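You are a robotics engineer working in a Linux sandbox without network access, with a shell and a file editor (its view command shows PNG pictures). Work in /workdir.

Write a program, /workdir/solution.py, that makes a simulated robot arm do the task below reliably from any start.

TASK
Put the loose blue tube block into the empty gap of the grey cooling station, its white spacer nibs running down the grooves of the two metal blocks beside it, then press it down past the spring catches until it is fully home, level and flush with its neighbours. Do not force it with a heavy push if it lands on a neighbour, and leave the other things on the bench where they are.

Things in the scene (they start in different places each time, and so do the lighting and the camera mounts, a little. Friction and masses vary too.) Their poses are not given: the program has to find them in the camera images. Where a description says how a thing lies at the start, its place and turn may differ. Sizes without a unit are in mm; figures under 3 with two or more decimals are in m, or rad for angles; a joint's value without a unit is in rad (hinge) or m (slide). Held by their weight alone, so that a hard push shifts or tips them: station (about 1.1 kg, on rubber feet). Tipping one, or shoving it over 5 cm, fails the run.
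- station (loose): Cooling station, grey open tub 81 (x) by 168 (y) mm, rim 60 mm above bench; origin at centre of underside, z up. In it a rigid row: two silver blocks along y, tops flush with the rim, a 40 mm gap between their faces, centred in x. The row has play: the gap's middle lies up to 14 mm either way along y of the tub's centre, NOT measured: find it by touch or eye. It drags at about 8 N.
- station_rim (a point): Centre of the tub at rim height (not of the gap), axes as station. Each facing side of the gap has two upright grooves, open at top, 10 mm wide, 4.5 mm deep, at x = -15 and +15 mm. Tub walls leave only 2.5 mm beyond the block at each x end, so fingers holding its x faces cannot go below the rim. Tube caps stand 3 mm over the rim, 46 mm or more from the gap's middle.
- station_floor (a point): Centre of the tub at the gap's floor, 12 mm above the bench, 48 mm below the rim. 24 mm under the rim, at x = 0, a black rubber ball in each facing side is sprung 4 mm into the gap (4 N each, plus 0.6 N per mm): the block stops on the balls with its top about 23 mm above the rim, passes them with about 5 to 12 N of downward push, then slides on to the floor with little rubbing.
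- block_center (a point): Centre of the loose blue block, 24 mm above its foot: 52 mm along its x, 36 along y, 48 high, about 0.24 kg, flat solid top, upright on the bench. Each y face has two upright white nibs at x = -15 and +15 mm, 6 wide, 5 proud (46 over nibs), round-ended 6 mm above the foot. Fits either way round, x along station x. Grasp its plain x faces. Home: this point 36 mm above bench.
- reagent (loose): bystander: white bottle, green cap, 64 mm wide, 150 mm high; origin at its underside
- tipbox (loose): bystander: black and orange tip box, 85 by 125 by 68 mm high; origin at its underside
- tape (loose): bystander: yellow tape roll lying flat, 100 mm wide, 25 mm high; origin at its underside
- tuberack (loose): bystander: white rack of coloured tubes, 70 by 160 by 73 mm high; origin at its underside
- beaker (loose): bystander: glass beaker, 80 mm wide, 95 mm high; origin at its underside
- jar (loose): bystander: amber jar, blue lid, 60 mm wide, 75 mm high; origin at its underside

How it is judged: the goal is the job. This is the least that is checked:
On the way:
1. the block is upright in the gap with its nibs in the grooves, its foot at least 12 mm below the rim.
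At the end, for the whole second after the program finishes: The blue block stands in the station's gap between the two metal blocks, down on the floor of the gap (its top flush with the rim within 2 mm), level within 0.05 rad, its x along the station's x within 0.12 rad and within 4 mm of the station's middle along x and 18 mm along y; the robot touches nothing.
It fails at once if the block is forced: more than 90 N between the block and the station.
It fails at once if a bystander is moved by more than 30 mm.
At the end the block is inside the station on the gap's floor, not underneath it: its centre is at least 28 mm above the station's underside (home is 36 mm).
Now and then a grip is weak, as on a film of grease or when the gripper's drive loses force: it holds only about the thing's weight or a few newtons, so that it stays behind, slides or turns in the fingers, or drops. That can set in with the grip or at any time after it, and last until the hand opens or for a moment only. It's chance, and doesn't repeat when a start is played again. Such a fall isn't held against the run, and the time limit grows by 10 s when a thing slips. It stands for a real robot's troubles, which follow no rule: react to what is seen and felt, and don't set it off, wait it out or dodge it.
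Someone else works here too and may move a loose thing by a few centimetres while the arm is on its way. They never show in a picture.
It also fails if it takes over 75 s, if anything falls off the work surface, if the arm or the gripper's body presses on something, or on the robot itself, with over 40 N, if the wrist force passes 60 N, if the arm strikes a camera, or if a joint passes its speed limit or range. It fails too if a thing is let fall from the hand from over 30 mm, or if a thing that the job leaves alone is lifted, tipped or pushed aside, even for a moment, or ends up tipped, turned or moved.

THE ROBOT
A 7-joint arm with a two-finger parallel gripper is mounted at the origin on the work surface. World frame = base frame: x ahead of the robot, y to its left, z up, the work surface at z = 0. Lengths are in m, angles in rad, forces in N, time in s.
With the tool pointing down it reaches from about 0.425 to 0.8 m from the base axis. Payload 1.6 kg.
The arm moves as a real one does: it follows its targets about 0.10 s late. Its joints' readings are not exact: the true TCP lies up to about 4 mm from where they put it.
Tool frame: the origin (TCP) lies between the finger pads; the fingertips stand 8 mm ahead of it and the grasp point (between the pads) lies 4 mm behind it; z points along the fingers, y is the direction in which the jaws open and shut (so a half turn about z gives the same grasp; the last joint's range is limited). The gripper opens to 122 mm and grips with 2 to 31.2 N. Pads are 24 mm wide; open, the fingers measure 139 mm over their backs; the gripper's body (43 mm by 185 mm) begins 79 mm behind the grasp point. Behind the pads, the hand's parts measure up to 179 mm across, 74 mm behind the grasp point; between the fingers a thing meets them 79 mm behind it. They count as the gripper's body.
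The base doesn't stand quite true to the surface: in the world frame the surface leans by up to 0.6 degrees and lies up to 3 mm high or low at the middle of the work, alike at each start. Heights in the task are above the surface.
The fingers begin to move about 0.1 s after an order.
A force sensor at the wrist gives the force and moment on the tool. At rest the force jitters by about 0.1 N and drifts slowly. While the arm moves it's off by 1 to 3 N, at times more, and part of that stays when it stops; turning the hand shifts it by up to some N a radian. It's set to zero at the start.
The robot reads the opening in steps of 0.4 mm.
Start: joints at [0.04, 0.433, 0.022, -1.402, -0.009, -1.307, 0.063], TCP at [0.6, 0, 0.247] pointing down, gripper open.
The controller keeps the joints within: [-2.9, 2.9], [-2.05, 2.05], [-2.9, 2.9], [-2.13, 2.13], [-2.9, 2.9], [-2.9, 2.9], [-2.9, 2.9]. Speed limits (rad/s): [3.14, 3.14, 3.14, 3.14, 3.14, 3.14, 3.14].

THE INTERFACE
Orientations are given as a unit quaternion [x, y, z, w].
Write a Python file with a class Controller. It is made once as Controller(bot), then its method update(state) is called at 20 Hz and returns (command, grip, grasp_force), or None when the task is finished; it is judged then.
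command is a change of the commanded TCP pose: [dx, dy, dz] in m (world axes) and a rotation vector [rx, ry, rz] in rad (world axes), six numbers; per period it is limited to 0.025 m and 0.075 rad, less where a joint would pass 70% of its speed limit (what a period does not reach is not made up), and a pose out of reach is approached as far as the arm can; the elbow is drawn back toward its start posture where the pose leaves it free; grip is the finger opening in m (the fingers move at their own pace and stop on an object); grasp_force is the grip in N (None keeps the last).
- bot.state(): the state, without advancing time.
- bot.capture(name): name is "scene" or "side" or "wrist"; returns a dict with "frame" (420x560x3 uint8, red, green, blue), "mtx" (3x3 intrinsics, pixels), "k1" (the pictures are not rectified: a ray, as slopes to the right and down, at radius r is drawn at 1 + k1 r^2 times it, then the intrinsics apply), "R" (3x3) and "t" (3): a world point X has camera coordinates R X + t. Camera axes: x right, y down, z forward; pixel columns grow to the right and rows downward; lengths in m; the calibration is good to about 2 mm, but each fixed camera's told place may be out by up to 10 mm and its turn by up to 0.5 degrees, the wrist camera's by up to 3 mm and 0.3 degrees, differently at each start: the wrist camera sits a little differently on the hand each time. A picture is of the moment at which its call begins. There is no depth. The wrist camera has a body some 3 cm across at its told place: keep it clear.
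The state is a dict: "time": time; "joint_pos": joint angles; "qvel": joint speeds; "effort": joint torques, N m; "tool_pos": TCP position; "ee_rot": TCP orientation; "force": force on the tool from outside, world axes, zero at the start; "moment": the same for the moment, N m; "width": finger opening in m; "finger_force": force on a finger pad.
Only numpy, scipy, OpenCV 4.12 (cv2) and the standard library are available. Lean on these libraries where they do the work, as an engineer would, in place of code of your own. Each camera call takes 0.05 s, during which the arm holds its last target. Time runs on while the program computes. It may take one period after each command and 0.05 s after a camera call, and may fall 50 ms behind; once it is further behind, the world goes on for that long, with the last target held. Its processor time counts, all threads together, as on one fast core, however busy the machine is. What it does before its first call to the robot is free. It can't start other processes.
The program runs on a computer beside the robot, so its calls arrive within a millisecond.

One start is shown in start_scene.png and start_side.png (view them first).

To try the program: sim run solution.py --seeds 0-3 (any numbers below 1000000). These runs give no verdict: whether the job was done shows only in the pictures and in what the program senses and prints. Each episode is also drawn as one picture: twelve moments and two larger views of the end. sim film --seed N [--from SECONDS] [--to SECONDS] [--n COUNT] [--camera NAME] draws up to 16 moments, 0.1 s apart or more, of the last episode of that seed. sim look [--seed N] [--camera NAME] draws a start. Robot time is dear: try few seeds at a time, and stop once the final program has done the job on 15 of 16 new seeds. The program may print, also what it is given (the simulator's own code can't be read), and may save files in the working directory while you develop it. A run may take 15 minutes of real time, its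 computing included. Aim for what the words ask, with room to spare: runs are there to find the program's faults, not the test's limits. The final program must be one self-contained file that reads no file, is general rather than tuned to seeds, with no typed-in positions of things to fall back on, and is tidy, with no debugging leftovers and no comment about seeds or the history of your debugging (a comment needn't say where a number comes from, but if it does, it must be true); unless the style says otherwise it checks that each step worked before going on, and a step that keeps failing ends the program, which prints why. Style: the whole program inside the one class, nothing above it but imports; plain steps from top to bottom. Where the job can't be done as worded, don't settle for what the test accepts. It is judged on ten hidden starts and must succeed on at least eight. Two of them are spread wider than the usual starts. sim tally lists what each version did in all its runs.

```bash
cd /workdir; ls -la; sim --help; nproc; python3 -V
```

View /workdir/start_scene.png

View /workdir/start_side.png

```text
total 648
drwxr-xr-x  3 agent agent   4096 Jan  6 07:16 .
drwxr-xr-x 23 root  root    4096 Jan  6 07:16 ..
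drwxr-xr-x  2 agent agent   4096 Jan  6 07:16 pics
-rw-r--r--  1 agent agent 345793 Jan  1  1970 start_scene.png
-rw-r--r--  1 agent agent 300483 Jan  1  1970 start_side.png
usage: sim [-h] {run,look,film,tally} ...

positional arguments:
  {run,look,film,tally}

options:
  -h, --help            show this help message and exit
4
Python 3.13.15
```

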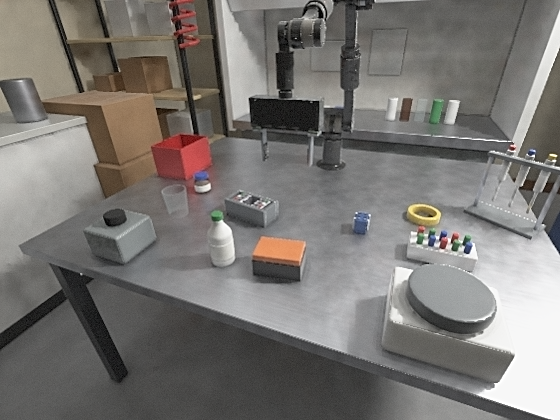

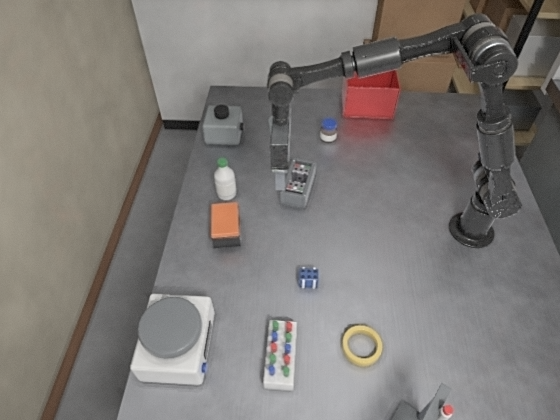

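```bash
cd /workdir; sim run --help; sim look --help; sim film --help; ls pics; for s in 0 1 2 3; do sim look --seed $s --camera wrist; done; ls -R
```

```text
usage: sim run [-h] [--seeds SEEDS] [--film] program

positional arguments:
  program

options:
  -h, --help     show this help message and exit
  --seeds SEEDS
  --film
usage: sim look [-h] [--seed SEED] [--camera CAMERA]

options:
  -h, --help       show this help message and exit
  --seed SEED
  --camera CAMERA
usage: sim film [-h] [--seed SEED] [--from START] [--to STOP] [--n N]
                [--camera CAMERA]

options:
  -h, --help       show this help message and exit
  --seed SEED
  --from START
  --to STOP
  --n N
  --camera CAMERA
picture: /workdir/pics/look_1.png
picture: /workdir/pics/look_2.png
picture: /workdir/pics/look_3.png
picture: /workdir/pics/look_4.png
.:
pics
start_scene.png
start_side.png

./pics:
look_1.png
look_2.png
look_3.png
look_4.png
```

```bash
cd /workdir; for s in 0 1 2 3 4 5; do sim look --seed $s --camera side; done; python3 -c "
import cv2,numpy as np
im=[cv2.imread(f'pics/look_{i}.png') for i in range(1,11)]
print([i.shape for i in im])
cv2.imwrite('a.png',np.vstack([np.hstack(im[:2]),np.hstack(im[2:4])]))
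cv2.imwrite('b.png',np.vstack([np.hstack(im[4:7]),np.hstack(im[7:10])]))
"
```

View /workdir/a.png

View /workdir/b.png

```text
picture: /workdir/pics/look_5.png
picture: /workdir/pics/look_6.png
picture: /workdir/pics/look_7.png
picture: /workdir/pics/look_8.png
picture: /workdir/pics/look_9.png
picture: /workdir/pics/look_10.png
[(420, 560, 3), (420, 560, 3), (420, 560, 3), (420, 560, 3), (420, 560, 3), (420, 560, 3), (420, 560, 3), (420, 560, 3), (420, 560, 3), (420, 560, 3)]
```

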